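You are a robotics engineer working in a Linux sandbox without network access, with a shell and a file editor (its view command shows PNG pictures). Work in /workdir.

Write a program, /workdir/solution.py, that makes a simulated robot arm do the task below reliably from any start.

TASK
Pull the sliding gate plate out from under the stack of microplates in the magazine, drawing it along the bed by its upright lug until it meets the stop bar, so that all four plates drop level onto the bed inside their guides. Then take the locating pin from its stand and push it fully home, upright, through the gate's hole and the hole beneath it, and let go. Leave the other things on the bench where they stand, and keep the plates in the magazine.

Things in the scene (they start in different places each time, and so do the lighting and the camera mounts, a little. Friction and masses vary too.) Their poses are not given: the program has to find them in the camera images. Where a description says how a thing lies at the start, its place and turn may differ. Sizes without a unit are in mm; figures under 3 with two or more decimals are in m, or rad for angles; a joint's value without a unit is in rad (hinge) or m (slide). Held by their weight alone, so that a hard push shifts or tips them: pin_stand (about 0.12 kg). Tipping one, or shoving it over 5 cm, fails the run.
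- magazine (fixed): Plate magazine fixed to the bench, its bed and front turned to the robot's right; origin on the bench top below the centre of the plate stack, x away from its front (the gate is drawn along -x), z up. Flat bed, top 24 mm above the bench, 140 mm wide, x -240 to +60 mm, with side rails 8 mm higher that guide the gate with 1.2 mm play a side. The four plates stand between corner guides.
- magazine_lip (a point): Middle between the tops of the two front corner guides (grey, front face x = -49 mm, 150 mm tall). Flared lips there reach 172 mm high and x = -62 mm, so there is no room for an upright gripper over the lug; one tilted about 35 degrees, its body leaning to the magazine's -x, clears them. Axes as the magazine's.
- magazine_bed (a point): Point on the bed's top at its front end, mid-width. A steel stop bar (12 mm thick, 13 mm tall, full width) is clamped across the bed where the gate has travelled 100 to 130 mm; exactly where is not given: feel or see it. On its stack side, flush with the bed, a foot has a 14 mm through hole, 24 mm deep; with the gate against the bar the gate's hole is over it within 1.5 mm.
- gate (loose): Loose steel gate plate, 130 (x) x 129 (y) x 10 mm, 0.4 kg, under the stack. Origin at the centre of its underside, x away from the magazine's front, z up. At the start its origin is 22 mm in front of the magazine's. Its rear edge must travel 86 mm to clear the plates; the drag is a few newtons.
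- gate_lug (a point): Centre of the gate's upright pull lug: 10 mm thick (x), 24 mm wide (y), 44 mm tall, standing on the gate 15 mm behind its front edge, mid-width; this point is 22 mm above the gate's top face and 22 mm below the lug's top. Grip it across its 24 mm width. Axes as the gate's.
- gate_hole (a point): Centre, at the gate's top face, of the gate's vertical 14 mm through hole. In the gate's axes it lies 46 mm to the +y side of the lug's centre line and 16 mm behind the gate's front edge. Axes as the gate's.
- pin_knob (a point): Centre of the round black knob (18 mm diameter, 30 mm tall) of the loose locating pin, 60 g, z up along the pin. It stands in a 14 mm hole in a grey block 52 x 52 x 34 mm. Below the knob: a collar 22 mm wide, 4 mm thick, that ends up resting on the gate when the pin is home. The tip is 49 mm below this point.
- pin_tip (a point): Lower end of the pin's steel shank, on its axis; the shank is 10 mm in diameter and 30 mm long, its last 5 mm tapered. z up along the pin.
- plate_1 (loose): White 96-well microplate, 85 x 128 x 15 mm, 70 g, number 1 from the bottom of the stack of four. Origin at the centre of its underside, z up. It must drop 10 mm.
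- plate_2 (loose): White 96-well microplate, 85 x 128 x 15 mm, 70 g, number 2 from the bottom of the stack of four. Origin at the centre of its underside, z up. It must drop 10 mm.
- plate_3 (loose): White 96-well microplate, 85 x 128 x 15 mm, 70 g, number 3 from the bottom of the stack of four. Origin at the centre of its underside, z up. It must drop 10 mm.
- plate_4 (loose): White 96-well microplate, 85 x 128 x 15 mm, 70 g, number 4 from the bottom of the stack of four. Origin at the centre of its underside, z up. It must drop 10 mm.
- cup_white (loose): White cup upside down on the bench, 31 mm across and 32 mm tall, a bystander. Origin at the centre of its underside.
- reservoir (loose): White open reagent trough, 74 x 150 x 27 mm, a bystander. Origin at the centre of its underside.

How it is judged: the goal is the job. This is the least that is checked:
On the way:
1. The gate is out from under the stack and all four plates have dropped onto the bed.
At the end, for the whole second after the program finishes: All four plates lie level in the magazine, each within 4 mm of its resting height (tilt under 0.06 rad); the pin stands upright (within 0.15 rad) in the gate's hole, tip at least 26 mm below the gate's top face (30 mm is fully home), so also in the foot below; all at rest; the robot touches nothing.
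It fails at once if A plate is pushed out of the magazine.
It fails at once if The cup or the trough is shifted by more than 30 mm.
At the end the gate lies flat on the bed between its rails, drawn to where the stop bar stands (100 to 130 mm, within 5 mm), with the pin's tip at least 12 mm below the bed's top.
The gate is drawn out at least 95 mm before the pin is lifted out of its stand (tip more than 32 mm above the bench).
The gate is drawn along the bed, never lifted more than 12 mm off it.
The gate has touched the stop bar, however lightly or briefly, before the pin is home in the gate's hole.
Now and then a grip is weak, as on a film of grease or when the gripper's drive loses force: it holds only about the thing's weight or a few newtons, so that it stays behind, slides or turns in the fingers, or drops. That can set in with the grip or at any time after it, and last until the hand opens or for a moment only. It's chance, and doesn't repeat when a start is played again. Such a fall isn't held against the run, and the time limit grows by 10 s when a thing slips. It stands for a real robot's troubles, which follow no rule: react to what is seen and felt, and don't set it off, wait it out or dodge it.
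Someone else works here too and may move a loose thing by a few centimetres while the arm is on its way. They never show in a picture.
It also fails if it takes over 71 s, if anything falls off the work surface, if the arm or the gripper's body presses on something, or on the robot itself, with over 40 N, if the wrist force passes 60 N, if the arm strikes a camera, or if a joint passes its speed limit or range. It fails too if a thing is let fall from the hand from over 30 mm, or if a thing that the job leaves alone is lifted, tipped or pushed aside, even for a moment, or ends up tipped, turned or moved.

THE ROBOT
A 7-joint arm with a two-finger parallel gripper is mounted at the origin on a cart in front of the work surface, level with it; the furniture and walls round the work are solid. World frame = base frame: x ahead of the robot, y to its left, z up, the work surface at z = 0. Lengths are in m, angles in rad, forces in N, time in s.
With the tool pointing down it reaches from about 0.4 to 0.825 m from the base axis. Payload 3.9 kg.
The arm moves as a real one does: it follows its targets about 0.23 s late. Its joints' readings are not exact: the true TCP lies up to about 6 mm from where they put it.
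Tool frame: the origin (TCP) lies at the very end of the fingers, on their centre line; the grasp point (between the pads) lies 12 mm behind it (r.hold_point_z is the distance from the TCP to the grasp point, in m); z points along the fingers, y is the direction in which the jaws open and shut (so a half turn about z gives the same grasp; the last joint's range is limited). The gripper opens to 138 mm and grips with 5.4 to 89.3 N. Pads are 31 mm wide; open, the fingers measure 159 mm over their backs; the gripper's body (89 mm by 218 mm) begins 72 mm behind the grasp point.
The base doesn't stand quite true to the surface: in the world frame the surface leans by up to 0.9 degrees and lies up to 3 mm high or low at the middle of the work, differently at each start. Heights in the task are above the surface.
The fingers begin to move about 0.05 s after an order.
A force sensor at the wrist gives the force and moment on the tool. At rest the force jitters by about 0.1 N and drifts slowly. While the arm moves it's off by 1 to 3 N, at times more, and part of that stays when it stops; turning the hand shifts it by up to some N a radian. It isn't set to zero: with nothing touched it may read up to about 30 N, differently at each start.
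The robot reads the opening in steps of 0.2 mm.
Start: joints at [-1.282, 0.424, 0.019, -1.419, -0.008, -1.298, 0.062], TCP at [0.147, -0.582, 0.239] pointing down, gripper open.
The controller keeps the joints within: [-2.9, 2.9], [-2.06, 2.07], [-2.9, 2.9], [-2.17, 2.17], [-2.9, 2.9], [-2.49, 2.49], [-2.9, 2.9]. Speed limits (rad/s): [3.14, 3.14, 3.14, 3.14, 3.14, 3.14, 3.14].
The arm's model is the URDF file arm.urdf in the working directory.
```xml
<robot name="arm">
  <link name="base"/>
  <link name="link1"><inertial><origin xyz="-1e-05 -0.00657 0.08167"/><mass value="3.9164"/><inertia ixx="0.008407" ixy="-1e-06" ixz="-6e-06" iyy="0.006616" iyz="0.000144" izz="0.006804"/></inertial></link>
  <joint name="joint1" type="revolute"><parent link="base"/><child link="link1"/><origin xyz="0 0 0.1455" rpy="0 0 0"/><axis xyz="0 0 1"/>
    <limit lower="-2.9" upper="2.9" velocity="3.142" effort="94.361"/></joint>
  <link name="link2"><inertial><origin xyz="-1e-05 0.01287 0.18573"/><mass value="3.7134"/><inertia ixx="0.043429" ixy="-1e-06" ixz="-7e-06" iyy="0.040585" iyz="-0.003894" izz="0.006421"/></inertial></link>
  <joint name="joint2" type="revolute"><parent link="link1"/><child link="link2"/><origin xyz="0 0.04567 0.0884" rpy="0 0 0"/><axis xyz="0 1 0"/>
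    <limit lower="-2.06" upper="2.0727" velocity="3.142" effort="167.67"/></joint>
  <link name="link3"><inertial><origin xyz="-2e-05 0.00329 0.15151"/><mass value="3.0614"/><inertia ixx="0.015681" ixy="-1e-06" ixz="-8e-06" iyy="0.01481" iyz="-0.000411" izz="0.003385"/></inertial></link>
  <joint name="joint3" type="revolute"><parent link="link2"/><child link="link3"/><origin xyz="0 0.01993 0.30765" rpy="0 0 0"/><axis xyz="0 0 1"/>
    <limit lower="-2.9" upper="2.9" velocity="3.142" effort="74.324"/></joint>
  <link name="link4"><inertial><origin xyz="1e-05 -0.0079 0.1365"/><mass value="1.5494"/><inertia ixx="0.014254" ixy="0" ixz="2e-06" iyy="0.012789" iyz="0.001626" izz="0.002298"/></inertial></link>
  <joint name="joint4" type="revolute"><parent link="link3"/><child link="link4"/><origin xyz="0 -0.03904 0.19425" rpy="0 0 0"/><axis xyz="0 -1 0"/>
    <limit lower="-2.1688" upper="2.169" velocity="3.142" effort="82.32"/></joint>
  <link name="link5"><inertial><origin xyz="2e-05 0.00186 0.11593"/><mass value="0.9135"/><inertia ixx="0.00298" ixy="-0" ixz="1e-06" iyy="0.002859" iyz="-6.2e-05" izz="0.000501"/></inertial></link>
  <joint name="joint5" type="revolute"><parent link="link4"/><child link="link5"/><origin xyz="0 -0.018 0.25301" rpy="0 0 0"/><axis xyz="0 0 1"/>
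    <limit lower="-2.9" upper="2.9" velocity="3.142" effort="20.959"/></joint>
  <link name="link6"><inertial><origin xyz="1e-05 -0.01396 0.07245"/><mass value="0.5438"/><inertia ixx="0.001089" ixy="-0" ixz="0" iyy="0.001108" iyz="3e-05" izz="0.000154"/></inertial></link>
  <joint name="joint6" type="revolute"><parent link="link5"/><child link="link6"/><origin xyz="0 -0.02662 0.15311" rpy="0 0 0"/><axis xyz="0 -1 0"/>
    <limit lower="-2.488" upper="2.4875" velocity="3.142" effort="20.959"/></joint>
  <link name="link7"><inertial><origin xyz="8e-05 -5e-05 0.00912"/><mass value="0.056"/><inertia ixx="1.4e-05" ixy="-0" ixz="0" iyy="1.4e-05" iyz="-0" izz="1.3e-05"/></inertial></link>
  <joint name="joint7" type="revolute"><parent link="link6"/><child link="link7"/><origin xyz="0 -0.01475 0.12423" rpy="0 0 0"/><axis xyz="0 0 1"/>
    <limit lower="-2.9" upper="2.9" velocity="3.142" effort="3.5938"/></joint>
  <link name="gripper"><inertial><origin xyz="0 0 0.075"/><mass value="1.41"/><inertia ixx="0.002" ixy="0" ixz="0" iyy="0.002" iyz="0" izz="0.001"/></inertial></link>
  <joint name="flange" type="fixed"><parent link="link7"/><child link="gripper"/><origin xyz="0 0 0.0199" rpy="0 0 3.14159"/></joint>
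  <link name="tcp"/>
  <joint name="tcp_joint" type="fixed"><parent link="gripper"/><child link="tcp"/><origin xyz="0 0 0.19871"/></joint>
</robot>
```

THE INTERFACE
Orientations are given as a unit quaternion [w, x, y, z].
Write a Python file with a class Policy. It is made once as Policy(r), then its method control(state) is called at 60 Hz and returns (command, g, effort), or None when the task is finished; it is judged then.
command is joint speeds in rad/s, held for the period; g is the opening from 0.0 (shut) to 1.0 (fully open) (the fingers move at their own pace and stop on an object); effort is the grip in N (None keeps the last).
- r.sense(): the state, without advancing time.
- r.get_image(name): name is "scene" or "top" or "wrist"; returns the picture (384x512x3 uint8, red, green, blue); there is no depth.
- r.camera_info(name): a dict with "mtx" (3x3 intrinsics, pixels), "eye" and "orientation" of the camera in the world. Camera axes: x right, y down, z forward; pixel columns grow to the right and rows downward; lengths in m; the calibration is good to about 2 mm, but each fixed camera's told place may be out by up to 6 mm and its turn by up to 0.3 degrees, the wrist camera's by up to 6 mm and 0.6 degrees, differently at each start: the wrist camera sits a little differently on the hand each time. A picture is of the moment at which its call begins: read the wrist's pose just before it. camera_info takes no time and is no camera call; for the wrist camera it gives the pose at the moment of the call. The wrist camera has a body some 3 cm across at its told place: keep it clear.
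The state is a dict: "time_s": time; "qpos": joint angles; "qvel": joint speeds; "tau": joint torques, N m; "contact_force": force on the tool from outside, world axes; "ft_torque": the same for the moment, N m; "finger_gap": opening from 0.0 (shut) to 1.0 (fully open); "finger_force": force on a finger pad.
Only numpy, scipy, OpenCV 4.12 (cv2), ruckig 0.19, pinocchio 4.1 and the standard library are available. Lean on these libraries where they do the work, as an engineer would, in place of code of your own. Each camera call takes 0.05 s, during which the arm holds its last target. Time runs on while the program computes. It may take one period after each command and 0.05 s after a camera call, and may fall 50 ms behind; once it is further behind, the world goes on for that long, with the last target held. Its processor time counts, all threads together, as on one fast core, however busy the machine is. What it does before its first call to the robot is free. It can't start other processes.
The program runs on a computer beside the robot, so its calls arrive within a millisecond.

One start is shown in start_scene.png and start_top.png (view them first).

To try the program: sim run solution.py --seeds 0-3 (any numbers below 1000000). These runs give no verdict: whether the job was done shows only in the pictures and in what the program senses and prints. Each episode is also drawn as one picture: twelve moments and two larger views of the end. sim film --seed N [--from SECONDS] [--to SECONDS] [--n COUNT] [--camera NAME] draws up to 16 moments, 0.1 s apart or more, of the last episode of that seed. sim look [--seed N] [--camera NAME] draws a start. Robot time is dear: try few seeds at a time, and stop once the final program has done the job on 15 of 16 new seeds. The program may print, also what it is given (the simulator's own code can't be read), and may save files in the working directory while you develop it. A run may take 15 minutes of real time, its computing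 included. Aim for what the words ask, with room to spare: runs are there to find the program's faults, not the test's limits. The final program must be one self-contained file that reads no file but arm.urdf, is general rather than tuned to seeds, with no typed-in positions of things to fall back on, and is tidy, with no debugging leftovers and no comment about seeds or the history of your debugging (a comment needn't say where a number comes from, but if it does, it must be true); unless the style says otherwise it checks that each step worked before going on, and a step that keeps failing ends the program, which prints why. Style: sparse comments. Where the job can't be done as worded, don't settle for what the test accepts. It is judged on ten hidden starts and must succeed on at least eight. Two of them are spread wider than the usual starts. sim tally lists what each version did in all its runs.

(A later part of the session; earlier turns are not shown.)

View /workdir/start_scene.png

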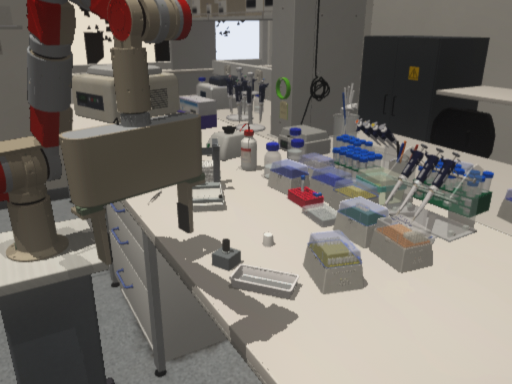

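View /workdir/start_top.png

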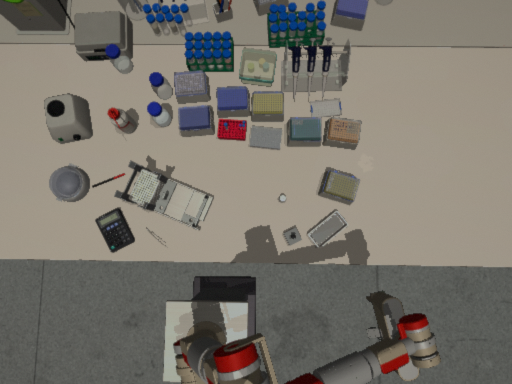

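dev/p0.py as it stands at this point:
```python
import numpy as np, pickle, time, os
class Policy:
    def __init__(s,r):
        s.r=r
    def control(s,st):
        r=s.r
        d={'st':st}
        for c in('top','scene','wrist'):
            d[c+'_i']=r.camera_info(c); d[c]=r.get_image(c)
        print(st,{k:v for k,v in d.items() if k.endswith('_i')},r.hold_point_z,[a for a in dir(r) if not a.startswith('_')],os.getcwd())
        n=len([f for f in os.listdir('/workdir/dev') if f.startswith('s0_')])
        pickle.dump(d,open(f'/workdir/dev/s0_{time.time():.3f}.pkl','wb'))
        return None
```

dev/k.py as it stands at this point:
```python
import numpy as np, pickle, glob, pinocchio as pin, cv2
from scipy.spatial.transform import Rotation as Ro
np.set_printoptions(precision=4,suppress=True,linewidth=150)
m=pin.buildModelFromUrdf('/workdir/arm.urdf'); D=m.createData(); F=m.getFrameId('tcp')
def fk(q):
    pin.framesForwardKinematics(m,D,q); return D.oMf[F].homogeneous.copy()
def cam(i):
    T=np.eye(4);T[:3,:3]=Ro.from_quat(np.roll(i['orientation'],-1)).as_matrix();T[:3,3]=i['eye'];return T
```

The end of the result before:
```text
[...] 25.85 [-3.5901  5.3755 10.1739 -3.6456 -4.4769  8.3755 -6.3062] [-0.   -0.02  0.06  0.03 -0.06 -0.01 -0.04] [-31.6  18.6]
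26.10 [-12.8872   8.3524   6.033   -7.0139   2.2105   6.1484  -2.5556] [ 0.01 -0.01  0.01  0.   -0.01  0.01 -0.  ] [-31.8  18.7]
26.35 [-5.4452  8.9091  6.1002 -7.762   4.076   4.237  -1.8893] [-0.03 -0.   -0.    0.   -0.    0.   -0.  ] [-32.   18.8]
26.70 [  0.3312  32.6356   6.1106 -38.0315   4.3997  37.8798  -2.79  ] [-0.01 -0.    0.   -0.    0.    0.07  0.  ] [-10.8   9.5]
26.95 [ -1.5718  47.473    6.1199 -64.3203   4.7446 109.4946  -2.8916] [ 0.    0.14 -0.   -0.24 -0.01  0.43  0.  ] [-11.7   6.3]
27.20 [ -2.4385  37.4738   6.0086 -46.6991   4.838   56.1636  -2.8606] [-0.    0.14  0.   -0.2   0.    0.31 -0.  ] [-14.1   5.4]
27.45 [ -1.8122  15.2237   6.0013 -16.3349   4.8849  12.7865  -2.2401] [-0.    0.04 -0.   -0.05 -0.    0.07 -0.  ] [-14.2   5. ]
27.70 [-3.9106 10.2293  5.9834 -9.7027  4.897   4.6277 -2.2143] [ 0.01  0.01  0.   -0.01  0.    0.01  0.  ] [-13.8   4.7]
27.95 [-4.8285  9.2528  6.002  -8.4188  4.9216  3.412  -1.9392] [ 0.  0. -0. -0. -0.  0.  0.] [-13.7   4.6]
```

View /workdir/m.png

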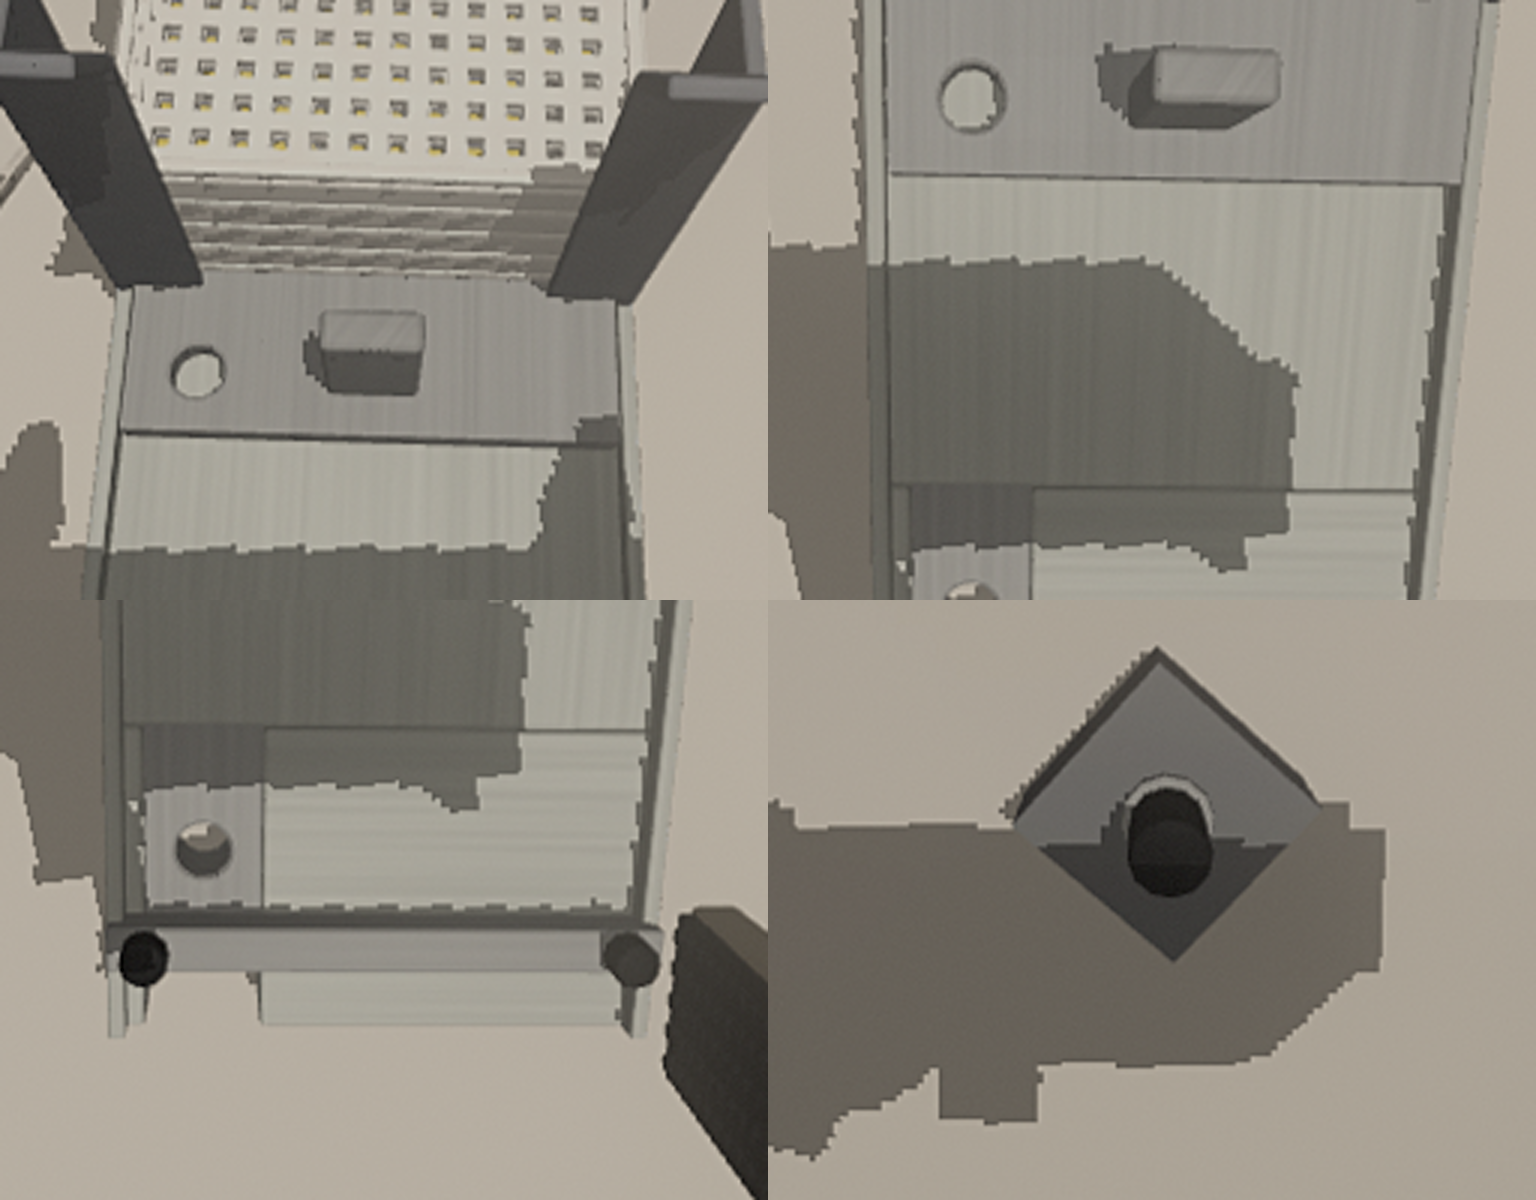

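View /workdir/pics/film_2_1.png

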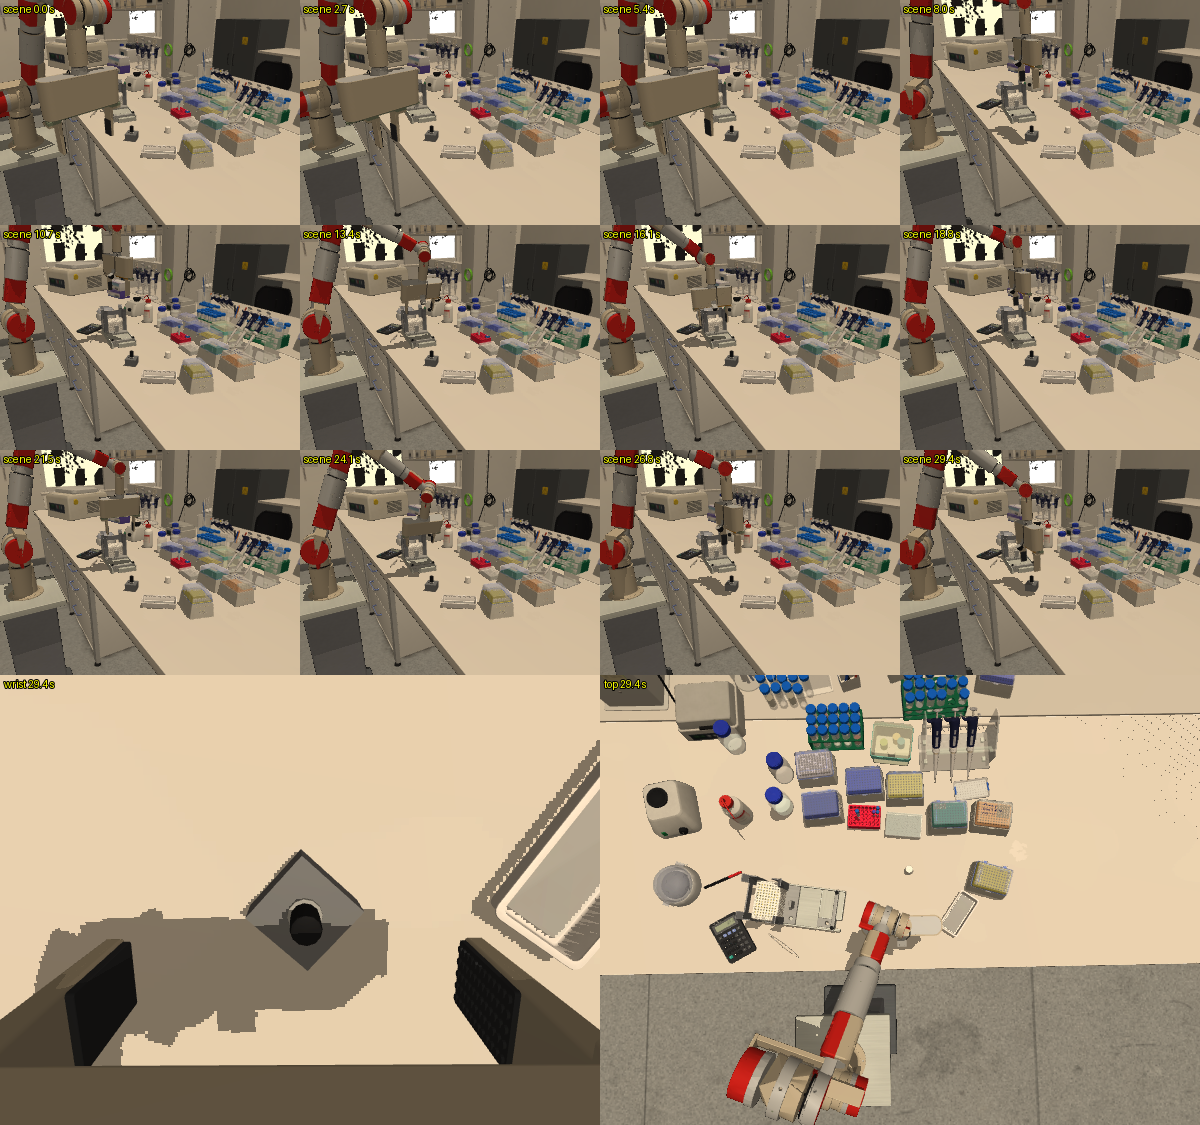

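```bash
cd /workdir; sed -i '/print(/d' dev/p0.py; sim run dev/p0.py --seeds 2-9 | tail -3; cd dev; python3 -c "
from k import *
I=[]
for f in sorted(glob.glob('s0_*')):
    d=pickle.load(open(f,'rb'));T=np.linalg.inv(fk(d['st']['qpos']))@cam(d['wrist_i']);K=d['wrist_i']['mtx']
    print(T[:3,3],Ro.from_matrix(T[:3,:3]).as_euler('xyz',degrees=True),K[0,0].round(1),K[:2,2],(d['st']['qpos']-[-1.282, 0.424, 0.019, -1.419, -0.008, -1.298, 0.062])*1e3)
    im=cv2.resize(d['wrist'][200:350,:,::-1],None,fx=1.5,fy=1.5,interpolation=cv2.INTER_CUBIC)
    for x in(-.0155,.0155):
      for y in(-.069,.069):
        for z in(0,-.05):
            p=K@(np.linalg.inv(T)@[x,y,z,1])[:3];p=p[:2]/p[2];cv2.circle(im,(int((p[0]+.5)*1.5),int((p[1]+.5-200)*1.5)),2,(0,0,255),-1)
    I.append(im)
I.append(I[0]*0)
cv2.imwrite('../m.png',np.vstack([np.hstack(I[i:i+2]) for i in range(0,10,2)]))
"
```

View /workdir/m.png

```text
seed 9: ran (1.45 s)
  peaks (forces smoothed over 0.04 s; joint_speed as a share of its limit): {'wrist_N': 0.45, 'joint_speed': 0.0}
8 run
[ 0.0756 -0.0014 -0.1766] [-14.9863  -0.0316  90.0069] 388.6 [256.3027 188.8115] [-5.1389  9.3336  6.7496 -8.5622  4.2048  3.4404 -2.4622]
[ 0.0758 -0.0006 -0.1767] [-14.9137  -0.0119  90.0668] 388.6 [256.3027 188.8115] [ 4.5531  9.3077  7.1529 -8.5472  4.768   2.194  -3.8487]
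[ 0.0761 -0.002  -0.1782] [-14.7774  -0.0427  89.9527] 388.6 [256.3027 188.8115] [ 3.8545  9.8185  7.1333 -1.4539  4.3517  2.8204 -1.5509]
[ 0.0756 -0.0012 -0.1766] [-14.9865  -0.0237  90.0158] 388.6 [256.3027 188.8115] [-5.0078  9.3891  6.8147 -8.4632  4.2102  4.0637 -0.9327]
[ 0.0758 -0.0014 -0.1782] [-14.8051  -0.02    89.9976] 388.6 [256.3027 188.8115] [ 4.2427  0.3526  6.9779 -9.0686  2.5563 -1.3404  1.8664]
[ 0.076  -0.0016 -0.1768] [-14.8508  -0.0458  89.9878] 388.6 [256.3027 188.8115] [-5.2431  9.3574  6.907  -8.4727  4.2621  1.659  -1.1027]
[ 0.076  -0.0007 -0.1783] [-14.7944  -0.0023  90.0484] 388.6 [256.3027 188.8115] [ 4.5591  9.6969  7.1702 -1.442   4.7549  2.8933  0.3778]
[ 0.0758 -0.001  -0.1782] [-14.8067  -0.0024  90.0216] 388.6 [256.3027 188.8115] [-5.1431  0.3821  7.029  -8.9196  4.4683  4.0899 -3.9057]
[ 0.0763 -0.0014 -0.1769] [-14.7985  -0.038   89.998 ] 388.6 [256.3027 188.8115] [-5.1599  9.3491  6.8995 -8.6207  4.2474  1.5825 -3.1442]
```

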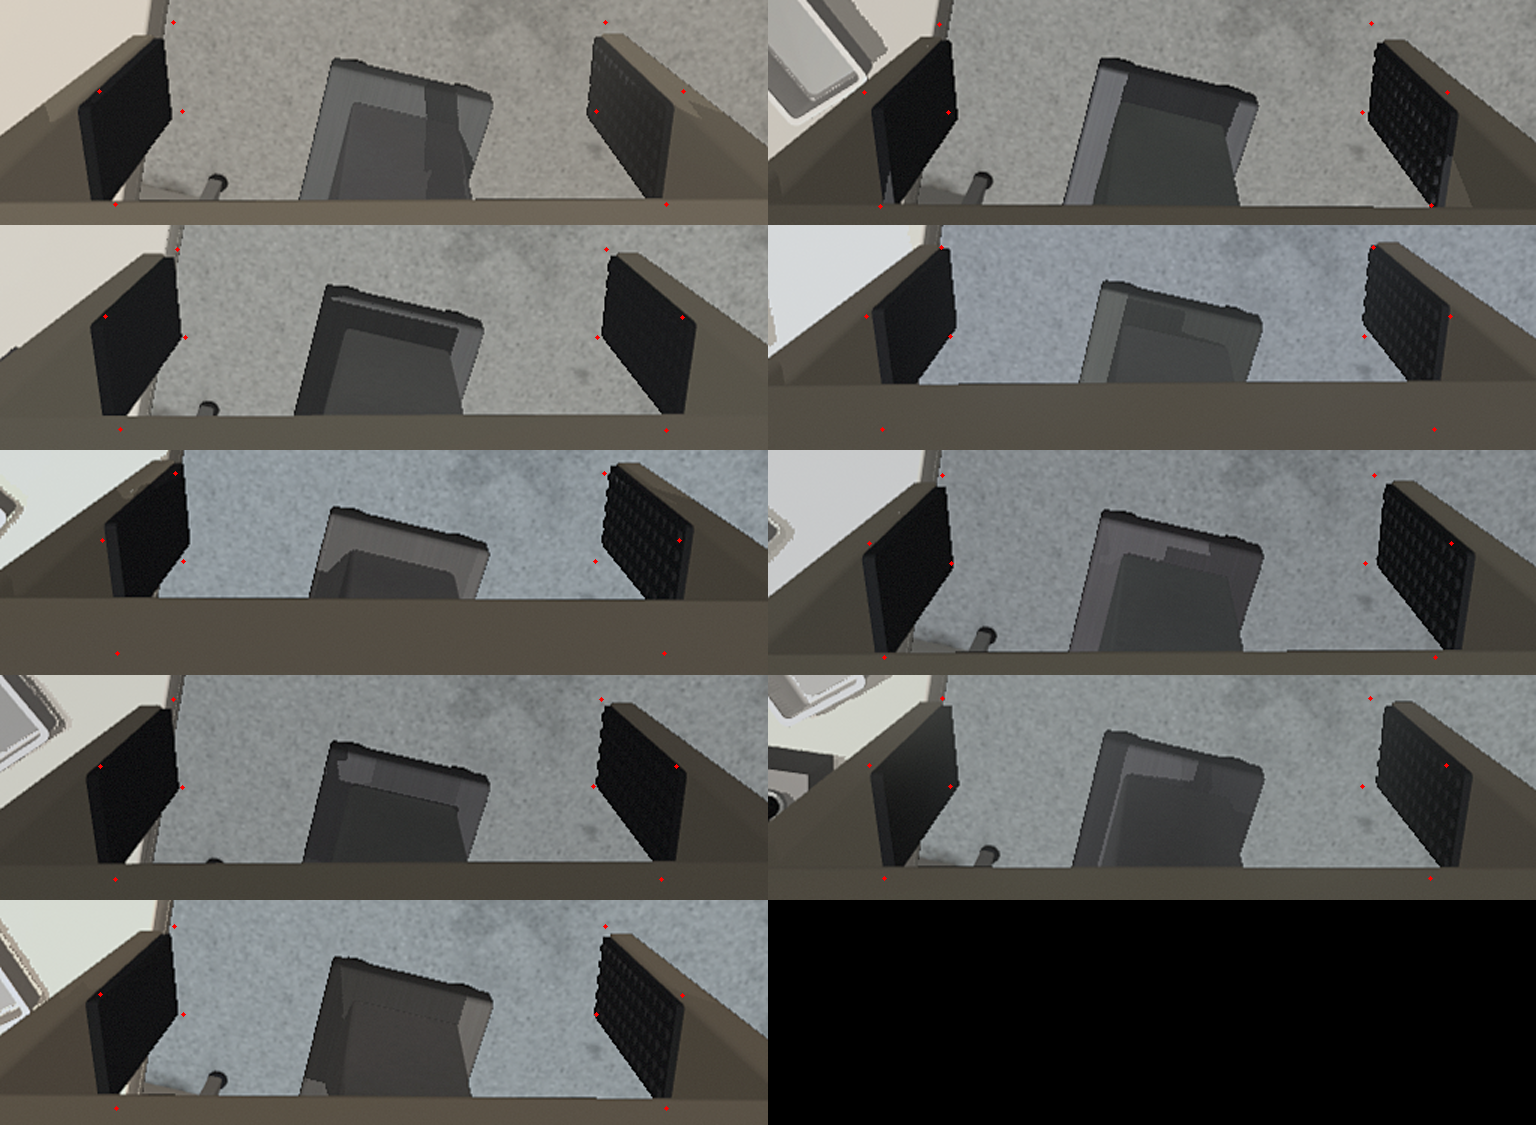

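```bash
cd /workdir/dev; python3 -c "
from k import *
log,sh=pickle.load(open('p1.pkl','rb'))
W=[s for s in sh if s[0]=='wrist']
g=lambda im:(255*(im/255.)**.6).astype(np.uint8)
z=lambda i,x,y:cv2.resize(g(W[i][3][y:y+128,x:x+128,::-1]),None,fx=6,fy=6,interpolation=cv2.INTER_CUBIC)
cv2.imwrite('../m.png',np.hstack([z(15,20,212),z(15,365,212)]))
# lag model
from scipy.optimize import least_squares
t=np.array([s['time_s'] for s,q in log]);Q=np.array([q for s,q in log]);P=np.array([s['qpos'] for s,q in log])
tt=np.arange(0,t[-1],1/600)
from scipy.signal import lfilter
for j in(0,4,6):
  u=np.interp(tt,t,Q[:,j])
  def f(p):
    y=np.interp(tt-p[0],tt,u)-u[0]
    for T in p[1:3]:
        a=np.exp(-1/600/T);y=lfilter([1-a],[1,-a],y)
    return (np.interp(t,tt,y)+u[0]+p[3]-P[:,j])[t>6]
  r=least_squares(f,[.05,.1,.03,0]);print(j,r.x,r.fun.std())
"
```

View /workdir/m.png

```text
0 [0.062  0.0669 0.0963 0.0049] 0.002648717856594065
4 [ 0.0566  0.1696  0.0129 -0.0046] 0.0019248438294169926
6 [0.0358 0.1202 0.0723 0.0021] 0.0026342741304611283
```

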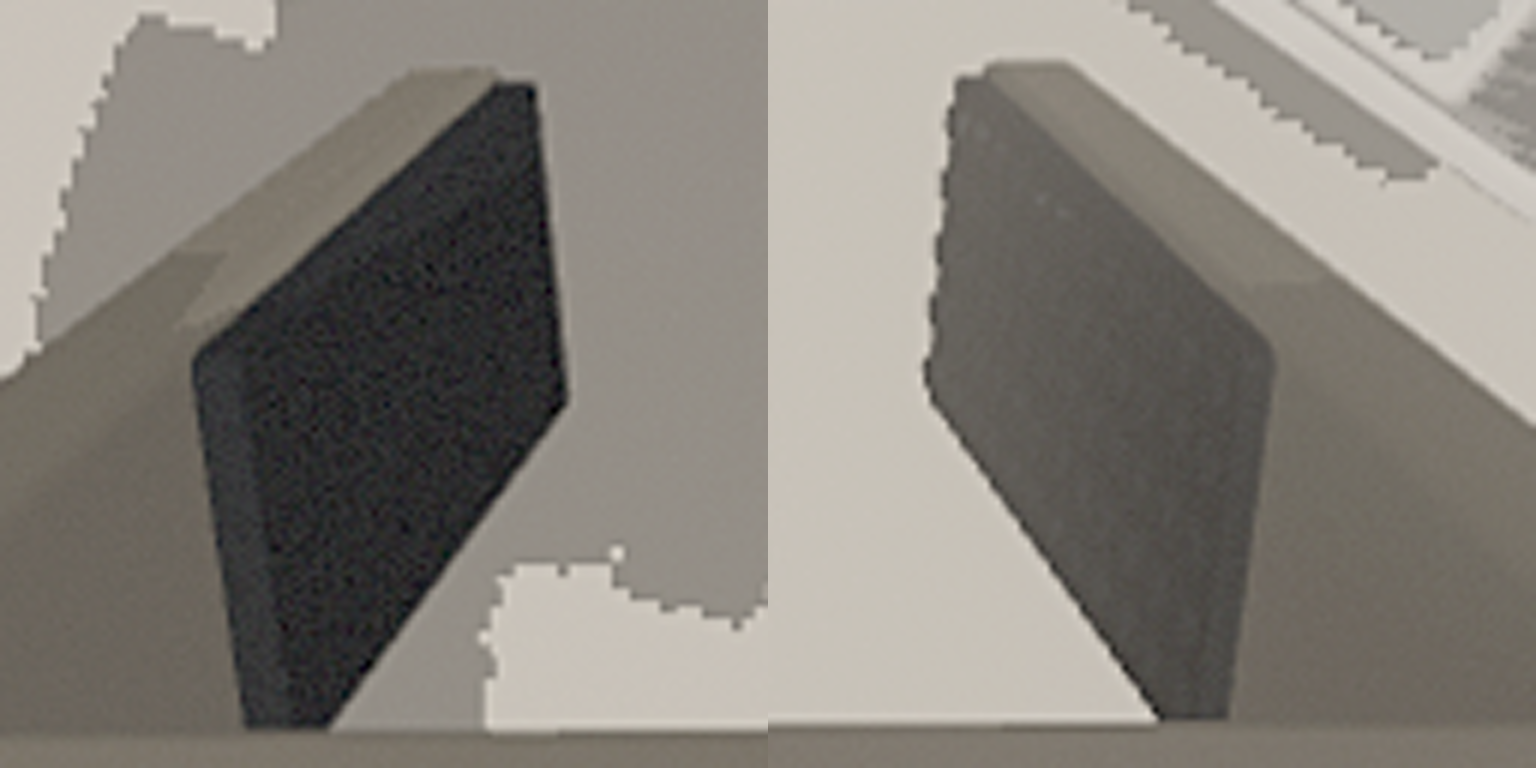

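```bash
cd /workdir/dev; cat > v.py <<'E'
from k import *
from scipy.optimize import least_squares
def proj(K,T,P):
    c=(P-T[:3,3])@T[:3,:3]; return c[...,:2]/c[...,2:]*K[0,0]+K[:2,2]
def seg(a,b,n,pol=0):
    a,b=np.array(a,float)*1e-3,np.array(b,float)*1e-3
    t=(np.arange(n)+.5)/n
    return np.c_[a+t[:,None]*(b-a),np.tile((b-a)/np.linalg.norm(b-a),(n,1)),np.full(n,pol)]
def delta(x):
    T=np.eye(4);T[:3,3]=x[:3];T[:3,:3]=Ro.from_rotvec(x[3:6]).as_matrix();return T
def match(img,K,T,E,R):
    p=proj(K,T,E[:,:3]);d=proj(K,T,E[:,:3]+1e-4*E[:,3:6])-p;d/=np.linalg.norm(d,axis=1)[:,None];n=np.c_[-d[:,1],d[:,0]]
    o=np.arange(-R-1,R+1.1,.5);S=(p[:,None]+o[None,:,None]*n[:,None]).astype(np.float32)
    pr=cv2.remap(img,S,None,cv2.INTER_LINEAR,borderMode=cv2.BORDER_REPLICATE)
    g=(pr[:,2:]-pr[:,:-2]);s=np.where(E[:,6:7]==0,np.linalg.norm(g,axis=2)/3**.5,g.mean(2)*E[:,6:7])
    k=s[:,1:-1].argmax(1)+1;i=np.arange(len(E));a,b,c=s[i,k-1],s[i,k],s[i,k+1]
    off=o[k+1]+.5*np.clip(.5*(a-c)/np.minimum(a-2*b+c,-1e-6),-.5,.5)
    return p+off[:,None]*n,n,b
def pads(g,h=69):
    z0,w,t,L,bx,bz,dy=g
    E=[]
    for s in(1,-1):
        y=s*(h+dy)
        E+=[seg((13,y,z0),(-13,y,z0),12,-s),seg((-w,y,-4),(-w,y,-32),12,-s),seg((w,y+s*t,-40),(w,y+s*t,-4),12,-s),seg((0,y+s*t,-L),(13,y+s*t,-L),8,-s)]
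    E+=[seg((bx,-18,bz),(bx,18,bz),10,0)]
    return np.vstack(E)
def prep(im): return cv2.GaussianBlur(im.astype(np.float32),(0,0),.7)
E
cat > c1.py <<'E'
from v import *
D=[]
T0=np.eye(4);T0[:3,3]=[.0758,-.0012,-.1781];T0[:3,:3]=Ro.from_euler('xyz',[-14.8,0,90],degrees=True).as_matrix()
for f in sorted(glob.glob('s0_*')):
    d=pickle.load(open(f,'rb'));K=d['wrist_i']['mtx'];D.append((d['wrist'],69,len(D)))
log,sh=pickle.load(open('p1.pkl','rb'))
for s in sh[1:3]: D.append((s[3],69*s[1]['finger_gap'],0))
g=np.array([0,15.5,3,46,44.5,-84,0]);X=np.zeros((9,6))
def cp(x):
    T=T0.copy();T[:3,3]+=x[:3];T[:3,:3]=Ro.from_rotvec(x[3:]).as_matrix()@T[:3,:3];return T
for R in(14,10,6,4,3,2,2):
    M=[match(prep(im),K,cp(X[i]),pads(g,h),R) for im,h,i in D]
    def f(p):
        g=p[:7];X=p[7:].reshape(-1,6)*1e-3;r=[]
        for (im,h,i),(q,n,b) in zip(D,M):
            e=((proj(K,cp(X[i]),pads(g,h)[:,:3])-q)*n).sum(1)*(b>2)
            if R>6: e[-10:]=0
            r.append(e)
        return np.r_[np.concatenate(r),(X/[.003,.003,.003,.005,.005,.005]).ravel()*.7,g[6]*30,(g[5]+84)*.3,(g[4]-44.5)*.01]
    r=least_squares(f,np.r_[g,X.ravel()*1e3],loss='soft_l1',f_scale=.5);g=r.x[:7];X=r.x[7:].reshape(-1,6)*1e-3
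    print(R,g,np.median(abs(r.fun)))
print(X*1e3)
I=[]
for im,h,i in D[:10]:
    im=cv2.resize(im[200:350,:,::-1],None,fx=1.5,fy=1.5,interpolation=cv2.INTER_CUBIC)
    for p in proj(K,cp(X[i]),pads(g,h)[:,:3]): cv2.circle(im,(int((p[0]+.5)*1.5),int((p[1]+.5-200)*1.5)),1,(0,0,255),-1)
    I.append(im)
cv2.imwrite('../m.png',np.vstack([np.hstack(I[i:i+2]) for i in range(0,10,2)]))
pickle.dump(cp(X[0]),open('he1.pkl','wb'))
E
python3 c1.py
```

View /workdir/m.png

```text
14 [  1.9712  17.6901   1.8854  39.3743  44.5    -84.       0.0088] 1.2680705131533765
10 [  0.2984  18.7905   1.5098  38.8572  44.5    -84.       0.0044] 1.1372555128115631
6 [ -0.3998  19.1105   1.319   39.4012  44.837  -84.9809  -0.0075] 1.1876517911239752
4 [  0.5957  18.3955   2.5511  35.7697  47.9849 -92.2389  -0.006 ] 0.4604095614906484
3 [  0.5774  18.5799   2.022   37.3677  47.5456 -91.5411  -0.0073] 0.3177074368604138
2 [  0.766   18.7825   1.4102  38.827   46.2118 -88.1574  -0.0048] 0.09947647636585463
2 [  1.1173  18.811    1.3144  38.872   46.779  -90.115   -0.0044] 0.0739081518047579
[[ -5.0829  -5.8267  10.2352 -13.8486  54.5942  -3.504 ]
 [  0.7383  -1.3517  -3.1209  -5.3827   5.7787  27.1916]
 [ -3.1773  -2.8298   3.7473   0.1461   2.1661  -9.0618]
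 [  3.1239   5.5463  -1.2327  54.1951  -0.9872 -38.9566]
 [  0.2455   0.7083  -0.3527  41.2926   0.1466 -49.644 ]
 [  0.4264   5.0594   0.7507  62.6615  29.9462 -35.1252]
 [ -4.5051  -1.7263  -1.5105 -10.5073  16.0885   1.0304]
 [  7.3051  -5.8259   0.2524  -0.4364  -5.8543 -23.8394]
 [ -2.4675  -0.1144   2.7199   1.3777  -2.3327   1.1818]]
```

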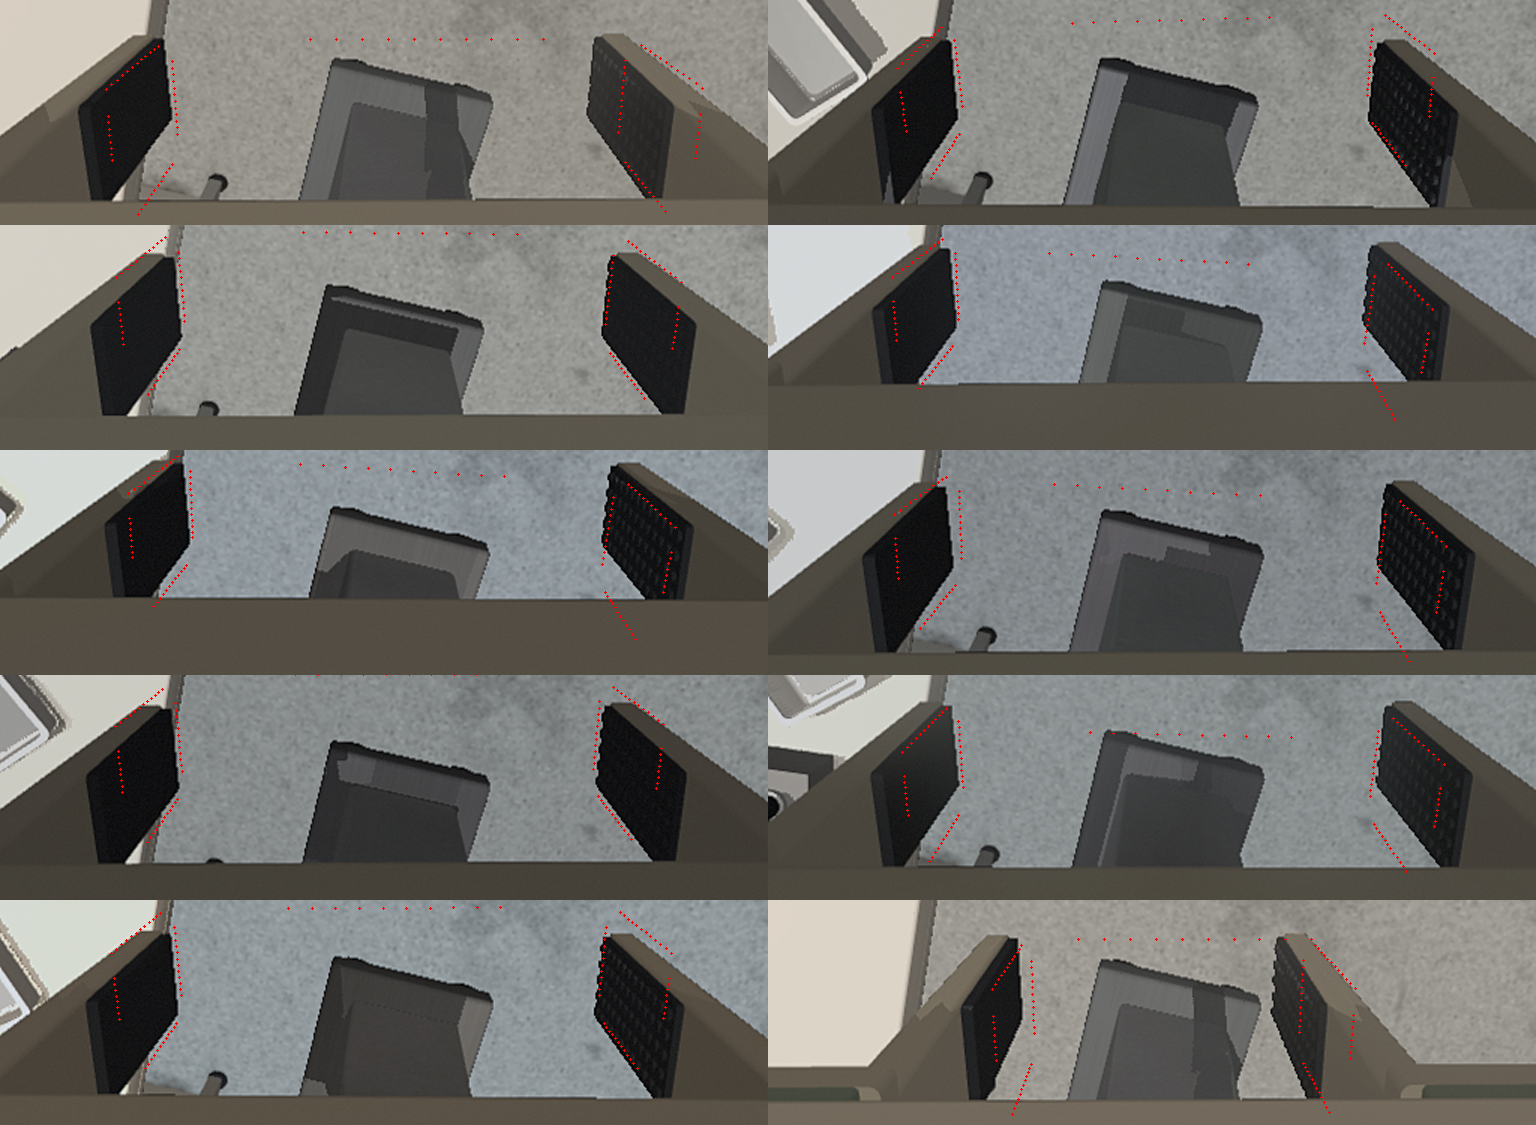

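```bash
cd /workdir/dev; sed -i 's/12,-s)/12,s)/g; s/8,-s)/8,s)/; s/(bx,-18,bz),(bx,18,bz)/(bx,-25,bz),(bx,25,bz)/' v.py; sed -i 's/44.5,-84,0\]/42,-127,0]/; s/(g\[5\]+84)\*.3,(g\[4\]-44.5)\*.01/(g[5]+127)*.01/; s/if R>6: e\[-10:\]=0/e[-10:]*=R<6/; s/    def f(p):/    if R<6:\n        for m,(im,h,i) in zip(M,D):\n            a=match(prep(im),K,cp(X[i]),pads(g,h),25)\n            for u,w in zip(m,a): u[-10:]=w[-10:]\n    def f(p):/' c1.py; python3 c1.py
```

View /workdir/m.png

```text
14 [   0.4367   17.686     1.3246   50.5531  967.5663 -127.        0.0845] 0.4696225898671337
10 [   0.0323   17.6739    1.314    51.3974  754.631  -127.        0.1769] 0.3584092732951288
6 [  -0.4601   17.5296    1.5795   51.3662 3063.4367 -127.        0.1068] 0.3335573103623902
4 [  -0.8517   17.4323    1.9416   51.0509 3031.3854 -127.        0.0441] 0.3198115695627638
3 [    -0.7626     17.419       2.0338     50.7826 -63741.081    -127.          0.0204] 0.31301679585011105
2 [     -0.9012      17.4371       2.0562      50.8944 -509929.8862    -127.           0.0112] 0.2946348887284117
2 [     -0.9182      17.4294       2.0701      50.8852 1019859.8372    -127.           0.0077] 0.29220709160480807
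[[  4.2116   1.8635   1.31     5.1778  -4.5924 -30.804 ]
 [ -1.3208   0.1175  -2.264   10.7005  14.7308   0.226 ]
 [ -4.4349   0.1697   1.7224   3.4411   6.4852   4.9075]
 [ -4.5211   0.8747  -4.976    5.4859   1.0998   9.5036]
 [ -7.2758  -0.77    -2.8221   8.7521   0.0661  -0.6777]
 [ -5.0251  -1.1818   3.0052   5.1476  14.1255   5.802 ]
 [ -5.807    2.8658  -0.1971   8.2757  19.0383   9.8132]
 [ -4.3027  -1.0262   0.8552  11.1218   5.7529   4.2658]
 [ -3.0652   3.0288   0.4457  10.9104   7.9859   0.5335]]
```

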